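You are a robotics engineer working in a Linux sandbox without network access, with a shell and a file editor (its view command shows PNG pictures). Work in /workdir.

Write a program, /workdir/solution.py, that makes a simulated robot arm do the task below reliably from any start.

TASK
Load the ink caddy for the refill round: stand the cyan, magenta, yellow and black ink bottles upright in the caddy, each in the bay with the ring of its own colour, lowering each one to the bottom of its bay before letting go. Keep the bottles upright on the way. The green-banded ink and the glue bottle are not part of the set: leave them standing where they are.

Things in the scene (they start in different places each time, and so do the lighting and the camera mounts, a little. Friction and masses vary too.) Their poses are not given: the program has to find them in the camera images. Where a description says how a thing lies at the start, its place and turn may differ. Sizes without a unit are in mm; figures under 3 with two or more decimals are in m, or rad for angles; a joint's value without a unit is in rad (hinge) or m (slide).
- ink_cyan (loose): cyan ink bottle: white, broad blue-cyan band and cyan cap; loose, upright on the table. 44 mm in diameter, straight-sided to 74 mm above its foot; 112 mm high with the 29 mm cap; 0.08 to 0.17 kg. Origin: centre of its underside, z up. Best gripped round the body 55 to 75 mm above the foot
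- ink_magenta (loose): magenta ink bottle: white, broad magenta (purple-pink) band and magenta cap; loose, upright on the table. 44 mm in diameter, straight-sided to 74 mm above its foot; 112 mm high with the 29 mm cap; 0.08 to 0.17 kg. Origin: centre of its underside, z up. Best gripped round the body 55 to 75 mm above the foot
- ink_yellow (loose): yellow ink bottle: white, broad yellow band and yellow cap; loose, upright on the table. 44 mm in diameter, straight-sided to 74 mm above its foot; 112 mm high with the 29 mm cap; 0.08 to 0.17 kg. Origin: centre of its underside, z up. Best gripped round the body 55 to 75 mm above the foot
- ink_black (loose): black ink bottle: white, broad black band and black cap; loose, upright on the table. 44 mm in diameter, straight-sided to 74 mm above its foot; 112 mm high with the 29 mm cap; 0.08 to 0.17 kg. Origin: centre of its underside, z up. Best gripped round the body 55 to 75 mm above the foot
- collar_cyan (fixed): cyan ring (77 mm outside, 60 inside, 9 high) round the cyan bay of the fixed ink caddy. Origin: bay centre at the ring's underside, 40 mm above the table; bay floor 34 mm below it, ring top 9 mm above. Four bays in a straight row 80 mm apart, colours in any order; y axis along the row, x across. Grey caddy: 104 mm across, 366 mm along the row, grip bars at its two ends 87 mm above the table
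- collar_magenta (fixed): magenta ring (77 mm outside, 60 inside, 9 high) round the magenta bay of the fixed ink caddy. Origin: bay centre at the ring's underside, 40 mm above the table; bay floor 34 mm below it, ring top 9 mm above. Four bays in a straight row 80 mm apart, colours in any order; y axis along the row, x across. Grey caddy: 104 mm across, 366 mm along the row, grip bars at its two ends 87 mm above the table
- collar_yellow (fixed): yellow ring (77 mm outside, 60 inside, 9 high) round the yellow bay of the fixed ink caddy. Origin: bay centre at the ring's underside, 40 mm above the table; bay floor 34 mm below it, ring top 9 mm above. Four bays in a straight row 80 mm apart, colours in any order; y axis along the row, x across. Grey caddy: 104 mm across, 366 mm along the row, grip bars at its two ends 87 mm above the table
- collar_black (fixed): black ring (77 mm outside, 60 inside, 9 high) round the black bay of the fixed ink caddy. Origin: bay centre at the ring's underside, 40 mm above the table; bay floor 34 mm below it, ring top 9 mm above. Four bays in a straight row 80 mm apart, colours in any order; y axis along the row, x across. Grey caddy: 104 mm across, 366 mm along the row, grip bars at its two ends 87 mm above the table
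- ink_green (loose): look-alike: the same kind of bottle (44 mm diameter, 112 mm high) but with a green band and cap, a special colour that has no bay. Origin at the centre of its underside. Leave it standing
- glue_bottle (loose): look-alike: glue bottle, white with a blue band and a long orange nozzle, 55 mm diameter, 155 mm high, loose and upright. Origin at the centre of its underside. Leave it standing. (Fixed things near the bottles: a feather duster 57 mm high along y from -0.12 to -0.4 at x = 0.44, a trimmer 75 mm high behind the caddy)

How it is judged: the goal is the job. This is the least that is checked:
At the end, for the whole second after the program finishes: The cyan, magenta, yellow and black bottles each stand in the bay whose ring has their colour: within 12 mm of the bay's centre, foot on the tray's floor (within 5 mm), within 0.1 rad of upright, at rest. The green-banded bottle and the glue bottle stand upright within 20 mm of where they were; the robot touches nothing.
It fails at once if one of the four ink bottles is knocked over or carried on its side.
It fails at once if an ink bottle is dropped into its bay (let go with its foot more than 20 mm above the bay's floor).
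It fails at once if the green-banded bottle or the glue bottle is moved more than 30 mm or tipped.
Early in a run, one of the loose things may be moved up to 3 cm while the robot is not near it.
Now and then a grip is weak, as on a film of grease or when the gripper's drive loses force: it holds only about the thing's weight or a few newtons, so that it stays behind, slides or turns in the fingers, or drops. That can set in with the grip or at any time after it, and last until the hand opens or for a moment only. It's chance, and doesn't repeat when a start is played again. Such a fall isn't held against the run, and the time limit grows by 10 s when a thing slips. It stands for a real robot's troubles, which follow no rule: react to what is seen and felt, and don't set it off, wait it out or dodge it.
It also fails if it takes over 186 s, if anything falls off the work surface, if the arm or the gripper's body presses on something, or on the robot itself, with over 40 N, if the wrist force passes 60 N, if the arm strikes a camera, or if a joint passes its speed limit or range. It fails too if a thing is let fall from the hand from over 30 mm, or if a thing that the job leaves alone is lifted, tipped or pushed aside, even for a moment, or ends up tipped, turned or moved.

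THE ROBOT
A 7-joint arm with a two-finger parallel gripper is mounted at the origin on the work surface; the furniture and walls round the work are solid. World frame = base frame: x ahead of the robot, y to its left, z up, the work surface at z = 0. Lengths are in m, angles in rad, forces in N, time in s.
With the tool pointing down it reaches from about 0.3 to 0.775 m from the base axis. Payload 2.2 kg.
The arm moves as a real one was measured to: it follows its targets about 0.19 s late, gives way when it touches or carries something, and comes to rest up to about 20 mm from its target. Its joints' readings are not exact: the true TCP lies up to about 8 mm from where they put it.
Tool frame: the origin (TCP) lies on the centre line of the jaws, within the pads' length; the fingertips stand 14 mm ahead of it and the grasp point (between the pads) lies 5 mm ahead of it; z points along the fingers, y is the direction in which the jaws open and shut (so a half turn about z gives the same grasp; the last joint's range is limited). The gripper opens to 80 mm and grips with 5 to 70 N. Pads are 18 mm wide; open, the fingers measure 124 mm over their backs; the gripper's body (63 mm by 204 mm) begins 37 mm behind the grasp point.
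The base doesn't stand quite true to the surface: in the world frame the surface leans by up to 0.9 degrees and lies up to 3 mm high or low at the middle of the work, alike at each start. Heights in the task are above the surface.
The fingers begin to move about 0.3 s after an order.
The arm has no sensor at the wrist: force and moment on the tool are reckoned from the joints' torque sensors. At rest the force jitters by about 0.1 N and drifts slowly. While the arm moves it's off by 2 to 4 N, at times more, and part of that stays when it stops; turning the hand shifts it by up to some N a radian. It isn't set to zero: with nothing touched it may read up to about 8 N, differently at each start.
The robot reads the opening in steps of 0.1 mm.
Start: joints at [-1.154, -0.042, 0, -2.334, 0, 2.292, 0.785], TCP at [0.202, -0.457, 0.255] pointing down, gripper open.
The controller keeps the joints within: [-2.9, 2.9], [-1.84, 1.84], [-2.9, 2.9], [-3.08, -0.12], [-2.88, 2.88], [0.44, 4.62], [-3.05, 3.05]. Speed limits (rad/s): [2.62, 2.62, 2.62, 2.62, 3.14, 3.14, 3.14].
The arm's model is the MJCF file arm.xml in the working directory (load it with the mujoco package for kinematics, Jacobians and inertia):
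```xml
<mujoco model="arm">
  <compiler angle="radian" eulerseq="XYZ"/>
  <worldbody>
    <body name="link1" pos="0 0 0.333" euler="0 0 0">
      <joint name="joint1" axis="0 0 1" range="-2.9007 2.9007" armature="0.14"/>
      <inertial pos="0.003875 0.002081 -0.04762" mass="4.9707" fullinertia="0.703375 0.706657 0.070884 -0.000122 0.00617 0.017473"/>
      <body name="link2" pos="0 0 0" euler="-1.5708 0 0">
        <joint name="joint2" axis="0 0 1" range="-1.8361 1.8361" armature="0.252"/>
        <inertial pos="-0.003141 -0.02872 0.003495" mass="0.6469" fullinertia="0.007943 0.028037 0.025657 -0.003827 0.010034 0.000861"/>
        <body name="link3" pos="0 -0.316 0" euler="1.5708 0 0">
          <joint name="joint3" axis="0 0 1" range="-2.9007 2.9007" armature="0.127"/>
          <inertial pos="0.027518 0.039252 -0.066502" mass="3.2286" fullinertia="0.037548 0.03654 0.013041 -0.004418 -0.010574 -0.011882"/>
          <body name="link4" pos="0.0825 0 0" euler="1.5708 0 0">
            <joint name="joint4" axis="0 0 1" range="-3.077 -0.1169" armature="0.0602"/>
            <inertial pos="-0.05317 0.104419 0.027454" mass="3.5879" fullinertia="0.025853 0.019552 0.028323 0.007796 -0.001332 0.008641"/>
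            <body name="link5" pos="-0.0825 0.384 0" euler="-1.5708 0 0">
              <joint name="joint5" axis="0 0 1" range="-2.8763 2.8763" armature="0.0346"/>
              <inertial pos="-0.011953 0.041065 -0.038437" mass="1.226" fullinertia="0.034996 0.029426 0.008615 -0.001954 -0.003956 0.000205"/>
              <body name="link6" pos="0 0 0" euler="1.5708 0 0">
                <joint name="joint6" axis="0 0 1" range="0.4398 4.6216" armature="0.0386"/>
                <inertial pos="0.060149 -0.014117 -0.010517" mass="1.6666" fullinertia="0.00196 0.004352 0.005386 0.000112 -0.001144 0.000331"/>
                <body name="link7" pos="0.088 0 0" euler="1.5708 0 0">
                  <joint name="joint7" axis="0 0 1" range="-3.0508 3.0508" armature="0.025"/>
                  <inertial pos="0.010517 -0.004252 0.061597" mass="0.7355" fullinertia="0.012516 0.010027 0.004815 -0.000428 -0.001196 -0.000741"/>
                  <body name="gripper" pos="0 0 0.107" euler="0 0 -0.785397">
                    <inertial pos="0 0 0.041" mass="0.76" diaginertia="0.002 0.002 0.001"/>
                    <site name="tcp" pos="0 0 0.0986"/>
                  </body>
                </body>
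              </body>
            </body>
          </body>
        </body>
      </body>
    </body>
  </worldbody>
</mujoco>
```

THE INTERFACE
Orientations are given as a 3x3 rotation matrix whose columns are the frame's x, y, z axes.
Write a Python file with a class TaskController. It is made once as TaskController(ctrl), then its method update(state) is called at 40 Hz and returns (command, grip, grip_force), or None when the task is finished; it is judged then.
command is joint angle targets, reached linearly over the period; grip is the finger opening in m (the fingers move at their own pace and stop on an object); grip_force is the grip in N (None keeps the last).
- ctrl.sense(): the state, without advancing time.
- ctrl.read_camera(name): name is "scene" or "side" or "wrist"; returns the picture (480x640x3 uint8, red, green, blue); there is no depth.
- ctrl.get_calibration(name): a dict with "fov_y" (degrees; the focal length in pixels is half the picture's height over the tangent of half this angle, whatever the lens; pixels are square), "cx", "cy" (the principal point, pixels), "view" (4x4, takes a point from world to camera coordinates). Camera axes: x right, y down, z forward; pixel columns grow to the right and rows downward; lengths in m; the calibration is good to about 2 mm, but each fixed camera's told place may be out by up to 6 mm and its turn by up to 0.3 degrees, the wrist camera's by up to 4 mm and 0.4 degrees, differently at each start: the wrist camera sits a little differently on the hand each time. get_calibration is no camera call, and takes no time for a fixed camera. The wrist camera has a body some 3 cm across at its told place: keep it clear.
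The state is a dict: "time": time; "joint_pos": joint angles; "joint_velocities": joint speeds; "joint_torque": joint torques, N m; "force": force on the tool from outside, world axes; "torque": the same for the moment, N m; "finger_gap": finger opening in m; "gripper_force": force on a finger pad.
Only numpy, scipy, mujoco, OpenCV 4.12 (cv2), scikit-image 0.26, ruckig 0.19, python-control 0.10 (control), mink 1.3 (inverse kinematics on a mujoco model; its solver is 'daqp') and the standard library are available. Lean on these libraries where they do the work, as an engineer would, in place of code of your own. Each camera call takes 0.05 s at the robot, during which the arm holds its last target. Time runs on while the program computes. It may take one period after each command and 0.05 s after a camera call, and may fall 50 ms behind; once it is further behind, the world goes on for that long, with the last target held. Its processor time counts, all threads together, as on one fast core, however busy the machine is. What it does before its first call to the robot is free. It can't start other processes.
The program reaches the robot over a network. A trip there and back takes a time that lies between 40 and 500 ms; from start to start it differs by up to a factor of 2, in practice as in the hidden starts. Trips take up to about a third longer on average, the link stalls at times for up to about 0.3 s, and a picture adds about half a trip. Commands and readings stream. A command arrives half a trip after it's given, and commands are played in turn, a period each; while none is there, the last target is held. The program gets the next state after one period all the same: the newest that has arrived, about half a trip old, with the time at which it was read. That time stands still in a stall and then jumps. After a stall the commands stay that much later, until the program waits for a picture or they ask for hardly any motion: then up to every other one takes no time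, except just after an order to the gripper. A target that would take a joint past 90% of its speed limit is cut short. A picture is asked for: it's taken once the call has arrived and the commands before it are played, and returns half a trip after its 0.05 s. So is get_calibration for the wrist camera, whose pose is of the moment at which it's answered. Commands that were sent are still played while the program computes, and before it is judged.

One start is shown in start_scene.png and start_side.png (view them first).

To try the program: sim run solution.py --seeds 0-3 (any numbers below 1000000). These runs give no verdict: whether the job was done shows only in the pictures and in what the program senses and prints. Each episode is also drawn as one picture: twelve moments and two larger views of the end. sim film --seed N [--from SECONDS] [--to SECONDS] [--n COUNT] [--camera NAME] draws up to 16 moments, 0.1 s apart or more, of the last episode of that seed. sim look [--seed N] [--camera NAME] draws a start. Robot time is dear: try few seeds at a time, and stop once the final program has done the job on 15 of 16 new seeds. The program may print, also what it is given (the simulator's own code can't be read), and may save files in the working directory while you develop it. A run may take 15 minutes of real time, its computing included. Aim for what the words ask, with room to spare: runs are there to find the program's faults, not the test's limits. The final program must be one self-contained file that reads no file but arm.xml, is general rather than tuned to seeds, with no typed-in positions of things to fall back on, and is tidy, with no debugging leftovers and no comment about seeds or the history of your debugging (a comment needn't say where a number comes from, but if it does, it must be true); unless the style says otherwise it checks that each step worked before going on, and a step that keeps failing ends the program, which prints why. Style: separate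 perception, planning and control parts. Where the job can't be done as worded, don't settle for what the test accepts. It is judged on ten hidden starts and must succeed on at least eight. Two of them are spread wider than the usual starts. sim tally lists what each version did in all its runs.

View /workdir/start_scene.png

View /workdir/start_side.png

```bash
cd /workdir; ls -la; sim --help; sim run --help; sim look --help; sim film --help; nproc; python3 -V
```

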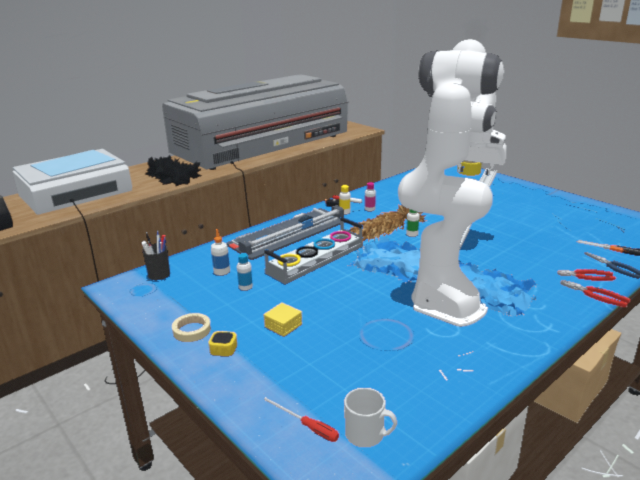

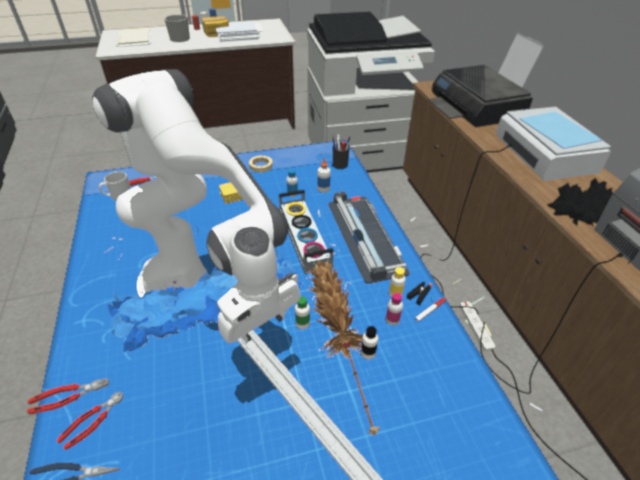

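```text
total 756
drwxr-xr-x  3 agent agent   4096 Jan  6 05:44 .
drwxr-xr-x 23 root  root    4096 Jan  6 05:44 ..
-rw-r--r--  1 agent agent   2538 Jan  1  1970 arm.xml
drwxr-xr-x  2 agent agent   4096 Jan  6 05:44 pics
-rw-r--r--  1 agent agent 372646 Jan  1  1970 start_scene.png
-rw-r--r--  1 agent agent 381192 Jan  1  1970 start_side.png
usage: sim [-h] {run,look,film,tally} ...

positional arguments:
  {run,look,film,tally}

options:
  -h, --help            show this help message and exit
usage: sim run [-h] [--seeds SEEDS] [--film] program

positional arguments:
  program

options:
  -h, --help     show this help message and exit
  --seeds SEEDS
  --film
usage: sim look [-h] [--seed SEED] [--camera CAMERA]

options:
  -h, --help       show this help message and exit
  --seed SEED
  --camera CAMERA
usage: sim film [-h] [--seed SEED] [--from START] [--to STOP] [--n N]
                [--camera CAMERA]

options:
  -h, --help       show this help message and exit
  --seed SEED
  --from START
  --to STOP
  --n N
  --camera CAMERA
4
Python 3.13.15
```

```bash
cd /workdir; for s in 0 1 2 3 4 5; do for c in scene side; do sim look --seed $s --camera $c; done; done; sim look --seed 0 --camera wrist; ls pics; sim tally
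```

```text
picture: /workdir/pics/look_1.png
picture: /workdir/pics/look_2.png
picture: /workdir/pics/look_3.png
picture: /workdir/pics/look_4.png
picture: /workdir/pics/look_5.png
picture: /workdir/pics/look_6.png
picture: /workdir/pics/look_7.png
picture: /workdir/pics/look_8.png
picture: /workdir/pics/look_9.png
picture: /workdir/pics/look_10.png
picture: /workdir/pics/look_11.png
picture: /workdir/pics/look_12.png
picture: /workdir/pics/look_13.png
look_1.png
look_10.png
look_11.png
look_12.png
look_13.png
look_2.png
look_3.png
look_4.png
look_5.png
look_6.png
look_7.png
look_8.png
look_9.png
no runs yet
```

```bash
cd /workdir; python3 -c "
import cv2,numpy as np
I=[cv2.imread(f'pics/look_{i}.png') for i in range(1,14)]
print([i.shape for i in I])
cv2.imwrite('/tmp/a.png',np.vstack([np.hstack(I[0:6:2]),np.hstack(I[6:12:2])]))
cv2.imwrite('/tmp/b.png',np.vstack([np.hstack(I[1:6:2]),np.hstack(I[7:12:2])]))
"
```

View /tmp/a.png

View /tmp/b.png

View /workdir/pics/look_13.png

```text
[(480, 640, 3), (480, 640, 3), (480, 640, 3), (480, 640, 3), (480, 640, 3), (480, 640, 3), (480, 640, 3), (480, 640, 3), (480, 640, 3), (480, 640, 3), (480, 640, 3), (480, 640, 3), (480, 640, 3)]
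```

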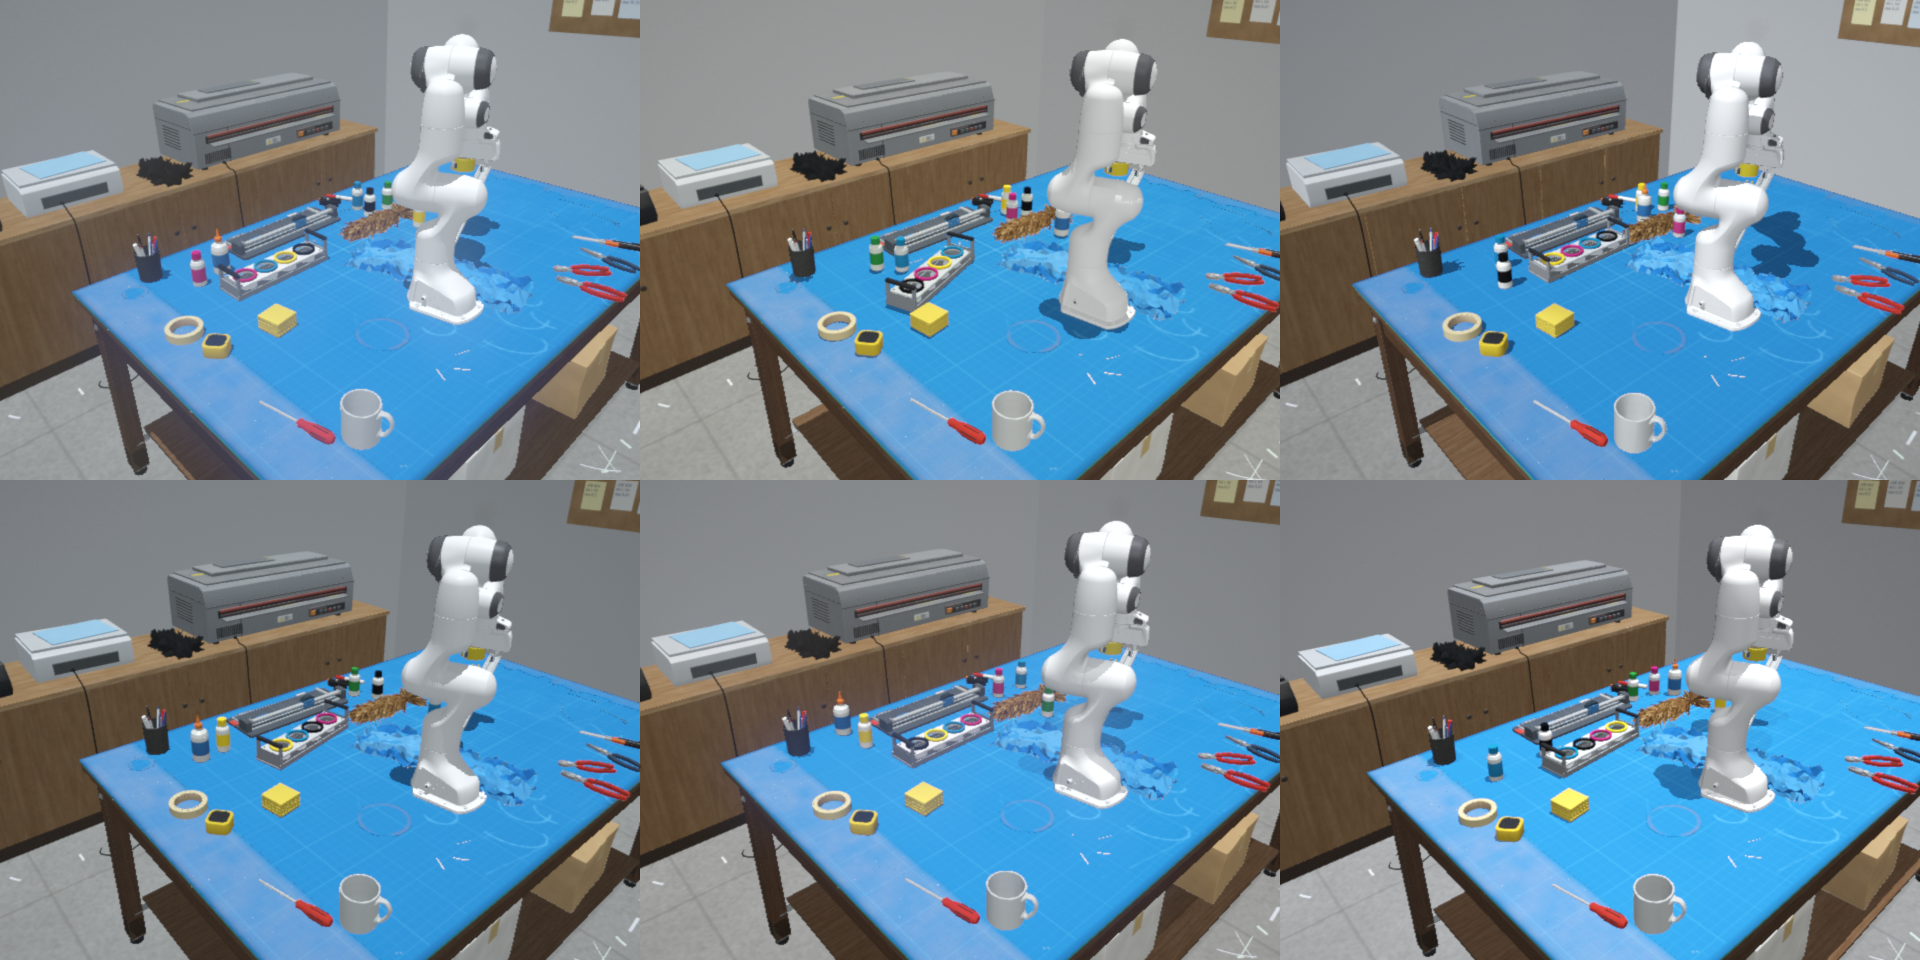

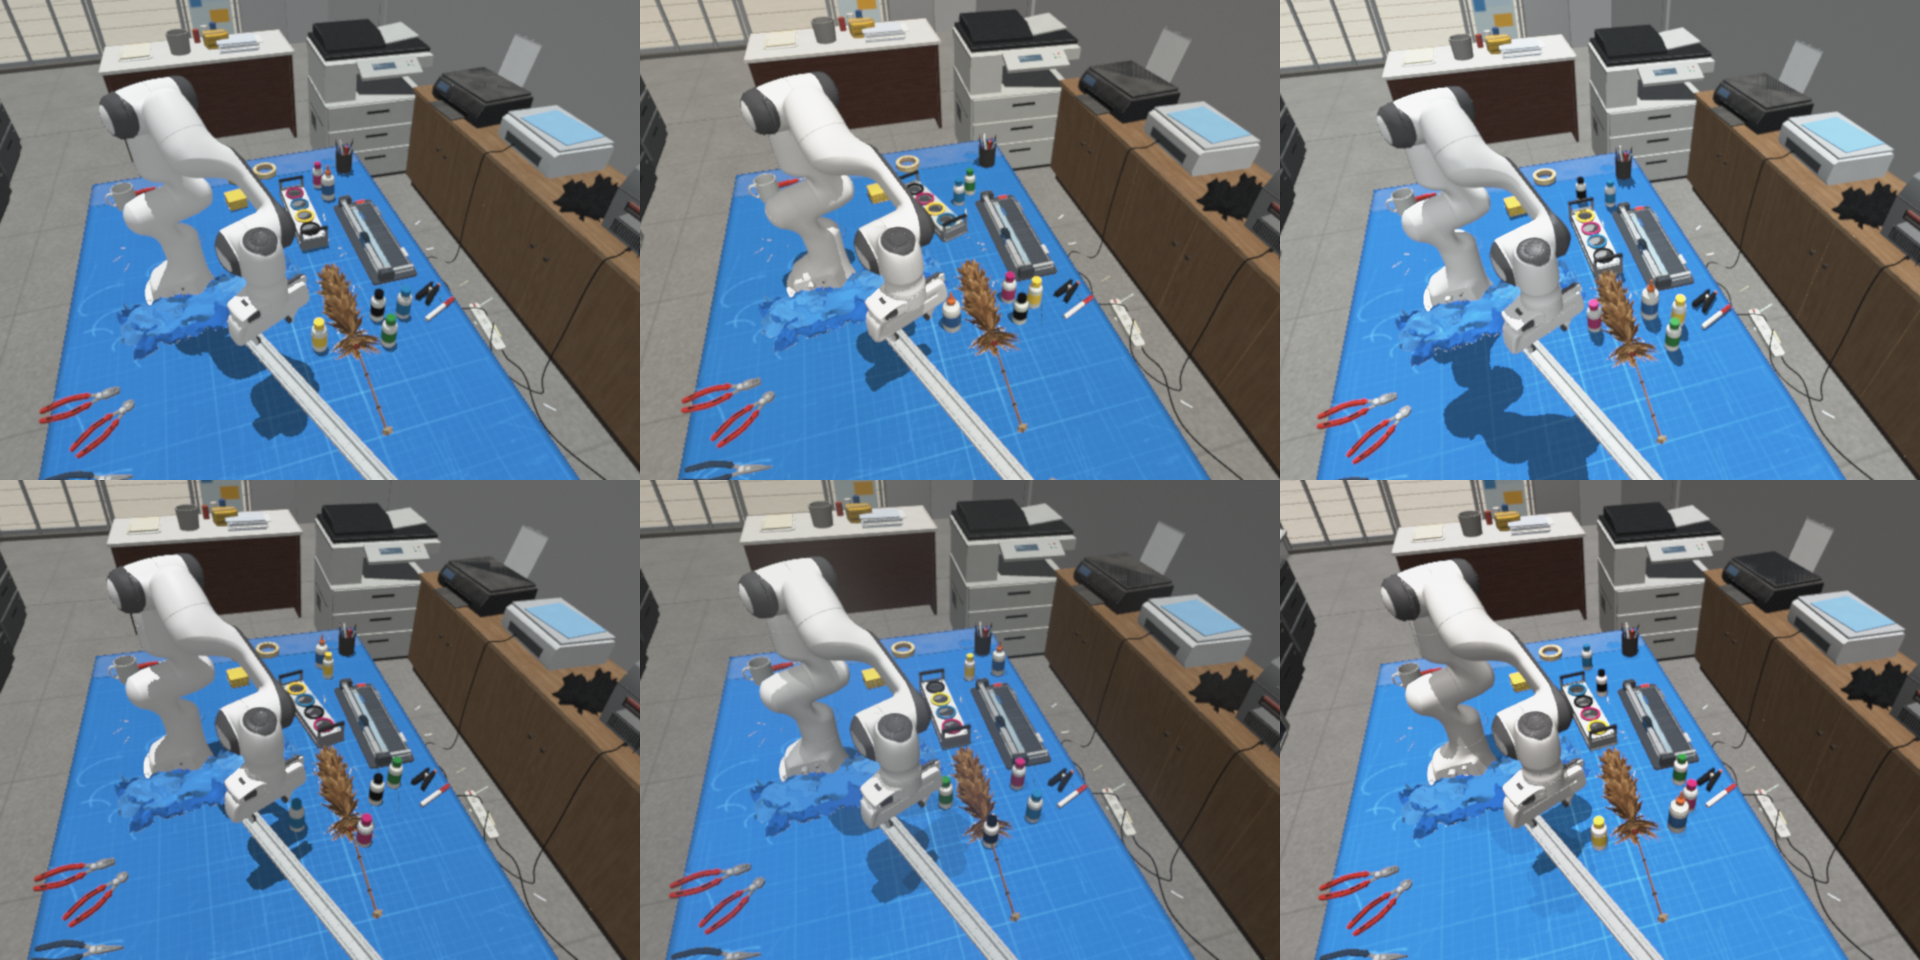

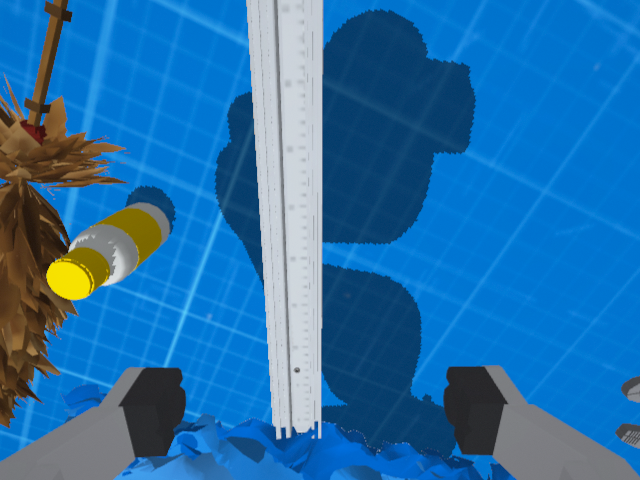

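```bash
mkdir -p /workdir/dev && cd /workdir && cat > dev/probe1.py <<'E'
import numpy as np, mujoco, pickle, time
from scipy.spatial.transform import Rotation as Rot
np.set_printoptions(precision=4,suppress=True,linewidth=150)
m=mujoco.MjModel.from_xml_path('arm.xml');d=mujoco.MjData(m)
def fk(q):
    d.qpos[:]=q;mujoco.mj_kinematics(m,d);mujoco.mj_comPos(m,d)
    return d.site_xpos[0].copy(),d.site_xmat[0].reshape(3,3).copy()
def ik(p,R,q):
    q=q.copy();J=np.zeros((6,7))
    for i in range(4):
        a,B=fk(q);mujoco.mj_jacSite(m,d,J[:3],J[3:],0)
        e=np.r_[p-a,Rot.from_matrix(R@B.T).as_rotvec()]
        k=[0,1,3,4,5,6]
        q[k]+=np.linalg.solve(J[:,k],e)
    return q
def down(y): return Rot.from_euler('z',y).as_matrix()@np.diag([1,-1,-1.])
class TaskController:
    def __init__(s,c):
        s.c=c;s.g=s.run();s.log=[];s.pics=[];s.grip=0.08
    def update(s,st):
        s.st=st
        try: next(s.g)
        except StopIteration:
            pickle.dump((s.log,s.pics),open('dev/p1_%d.pkl'%(time.time()%100000),'wb'));return None
        s.log.append((dict(st),s.q.copy(),s.grip))
        return s.q,s.grip,30
    def snap(s,n='wrist'):
        t0=s.c.sense()['time'];im=s.c.read_camera(n);st=s.c.sense();cal=s.c.get_calibration(n);t2=s.c.sense()['time']
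        print(n,t0,st['time'],t2);s.pics.append((n,im,cal,st))
        return cal,st
    def move(s,p,y,T,w=1.2):
        p=np.array(p);n=int(T*40)
        for i in range(1,n+1):
            u=i/n;u=u**3*(10-15*u+6*u*u)
            s.q=ik(s.p+(p-s.p)*u,down(s.y+(y-s.y)*u),s.q);yield
        s.p,s.y=p,y
        for i in range(int(w*40)): yield
        a,B=fk(s.st['joint_pos']);print('err',(a-p)*1000,Rot.from_matrix(B@down(y).T).as_rotvec(),s.st['force'])
    def run(s):
        s.q=np.array(s.st['joint_pos']);s.p,R=fk(s.q);s.y=np.arctan2(R[1,0],R[0,0]);print(s.st,s.p,s.y)
        for n in('scene','side','wrist'):
            cal,st=s.snap(n);print(cal,np.linalg.inv(cal['view']))
        T=np.eye(4);T[:3,3],T[:3,:3]=fk(st['joint_pos']);print(np.linalg.inv(T)@np.linalg.inv(cal['view']))
        for p,y,T in [((.38,-.3,.38),0,2),((.4,0,.38),0,1.5),((.4,.28,.38),0,1.5),((.42,.12,.25),0,1.5),((.42,.12,.25),1.5,1.5),((.42,.12,.25),-1.5,2.5),((.42,.12,.25),0,1.5)]:
            yield from s.move(p,y,T);cal,st=s.snap()
            T=np.eye(4);T[:3,3],T[:3,:3]=fk(st['joint_pos']);print((np.linalg.inv(T)@np.linalg.inv(cal['view']))[:3,3])
        for k,dp in enumerate([(.003,0,0)]*2+[(-.003,0,0)]*3+[(0,.003,0)]*3+[(0,0,.003)]*2):
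            if k==2: s.grip=.029
            if k==5: s.snap();s.grip=.055
            yield from s.move(s.p+dp,0,.1,.7)
        s.snap()
E
sim run dev/probe1.py --seeds 1
```

```text
seed 1: ran (37.73 s)
  peaks (forces smoothed over 0.04 s; joint_speed as a share of its limit): {'wrist_N': 1.46, 'joint_speed': 0.71}
  printed:
    {'time': 0.0, 'joint_pos': array([-1.1541, -0.036 ,  0.0001, -2.3335, -0.    ,  2.2924,  0.7854]), 'joint_velocities': array([-0.0029, -0.0004,  0.0036,  0.0029,  0.002 ,  0.0029,  0.0015]), 'joint_torque': array([  0.7719, -28.0368,   0.8   ,  20.6134,   0.4997,   2.2081,  -0.0951]), 'force': array([-0.4605, -2.5174, -0.4353]), 'torque': array([-0.03  ,  0.0109, -0.0648]), 'gripper_force': 0.0, 'finger_gap': 0.080464} [ 0.2023 -0.457   0.2522] -1.1539859012429945
    scene 0.0 0.2917 0.2917
    {'fov_y': 46.28007853923653, 'cx': 328.75432138235885, 'cy': 233.67621010836956, 'view': array([[-0.6657, -0.7462, -0.0024,  0.3438],
           [-0.326 ,  0.2937, -0.8986,  0.1929],
           [ 0.6713, -0.5974, -0.4387,  1.6722],
           [ 0.    ,  0.    ,  0.    ,  1.    ]])} [[-0.6657 -0.326   0.6713 -0.8307]
     [-0.7462  0.2937 -0.5974  1.1989]
     [-0.0024 -0.8986 -0.4387  0.9078]
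     [ 0.      0.      0.      1.    ]]
    side 0.2917 0.7 0.7
    {'fov_y': 56.708182207422546, 'cx': 323.7876644826732, 'cy': 245.1332042590016, 'view': array([[ 0.9647, -0.2634, -0.0046, -0.4444],
           [-0.1829, -0.6573, -0.7311,  0.1066],
           [ 0.1896,  0.7061, -0.6823,  1.511 ],
           [ 0.    ,  0.    ,  0.    ,  1.    ]])} [[ 0.9647 -0.1829  0.1896  0.1618]
     [-0.2634 -0.6573  0.7061 -1.114 ]
     [-0.0046 -0.7311 -0.6823  1.1068]
     [ 0.      0.      0.      1.    ]]
    wrist 0.7 1.1667 1.4167
    {'fov_y': 65.98173698784959, 'cx': 320.6889259686179, 'cy': 245.9440510699623, 'view': array([[-0.9143, -0.405 , -0.0008, -0.0037],
           [-0.3778,  0.8521,  0.3623,  0.4185],
           [-0.1461,  0.3316, -0.932 ,  0.5166],
           [ 0.    ,  0.    ,  0.    ,  1.    ]])} [[-0.9143 -0.3778 -0.1461  0.2302]
     [-0.405   0.8521  0.3316 -0.5294]
     [-0.0008  0.3623 -0.932   0.3299]
     [ 0.      0.      0.      1.    ]]
    [[ 0.0002 -0.9339 -0.3576  0.0771]
     [ 1.      0.0005 -0.0007  0.0039]
     [ 0.0008 -0.3576  0.9339 -0.078 ]
     [ 0.      0.      0.      1.    ]]
    err [ 2.4685 -1.4826 -7.9373] [-0.006  -0.0069 -0.0147] [ 1.8325  5.9114 -3.0696]
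    wrist 4.625 5.0833 5.35
    [ 0.0771  0.0039 -0.078 ]
    err [ 7.1319 -0.0254 -3.481 ] [-0.0026 -0.0005  0.0192] [ 1.9448  2.4776 -0.1281]
    wrist 8.0333 8.5083 8.7667
    [ 0.0771  0.0039 -0.078 ]
    err [-2.2018 -2.6205 -5.8331] [-0.0085  0.0104  0.0188] [ 3.6229  4.5082 -0.7483]
    wrist 11.4667 11.925 12.1667
    [ 0.0771  0.0039 -0.078 ]
    err [-0.4116  1.7508 -1.156 ] [-0.0052  0.0199 -0.0135] [ 2.2147  5.8281 -1.6612]
    wrist 14.875 15.2667 15.6
    [ 0.0771  0.0039 -0.078 ]
    err [-0.2333  1.6267 -1.1135] [-0.005   0.0192 -0.0138] [-3.6915  9.239   0.0566]
    wrist 18.2833 18.7333 18.975
    [ 0.0771  0.0039 -0.078 ]
    err [-0.186   1.4763 -1.1136] [-0.0046  0.0193  0.0211] [-1.104  -1.6089  0.583 ]
    wrist 22.675 23.1333 23.3917
    [ 0.0771  0.0039 -0.078 ]
    err [-0.1838  1.4703 -1.1112] [-0.005   0.0192 -0.0141] [3.292  5.4949 0.3371]
    wrist 26.1 26.5667 26.9417
    [ 0.0771  0.0039 -0.078 ]
    err [-2.8044  1.5819 -1.2691] [-0.0046  0.0179 -0.0133] [3.0659 5.4978 0.1725]
    err [-5.174   1.7518 -2.4725] [-0.0043  0.0169 -0.0126] [3.3734 4.6727 0.0839]
    err [-2.1607  1.7658 -2.4695] [-0.0043  0.0168 -0.0126] [ 3.3877  4.6705 -0.0499]
    err [ 0.8307  1.7608 -2.4734] [-0.0043  0.0169 -0.0126] [3.4412 4.6803 0.0574]
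    err [ 2.9615  1.5139 -3.4003] [-0.0049  0.019  -0.0126] [ 3.7934  5.062  -0.0419]
    wrist 30.9333 31.4083 31.65
    err [ 2.9556 -1.4672 -3.4054] [-0.0049  0.019  -0.0125] [ 3.5177  5.0393 -0.0592]
    err [ 2.1837 -1.829  -3.4032] [-0.005   0.0189 -0.0062] [2.7816 3.9745 0.0599]
    err [ 1.465  -2.3967 -3.3916] [-0.0051  0.0189 -0.0004] [ 2.6899  3.8781 -0.5735]
    err [ 1.4446 -2.3973 -6.402 ] [-0.0051  0.0189 -0.0004] [ 2.6908  3.8631 -0.4579]
    err [ 1.7628 -2.3055 -7.7404] [-0.004   0.0153 -0.0004] [ 1.7881  3.63   -0.8295]
    wrist 35.65 36.075 36.3167
seed 1 drawn, picture: /workdir/pics/film_1_1.png
1 run
```

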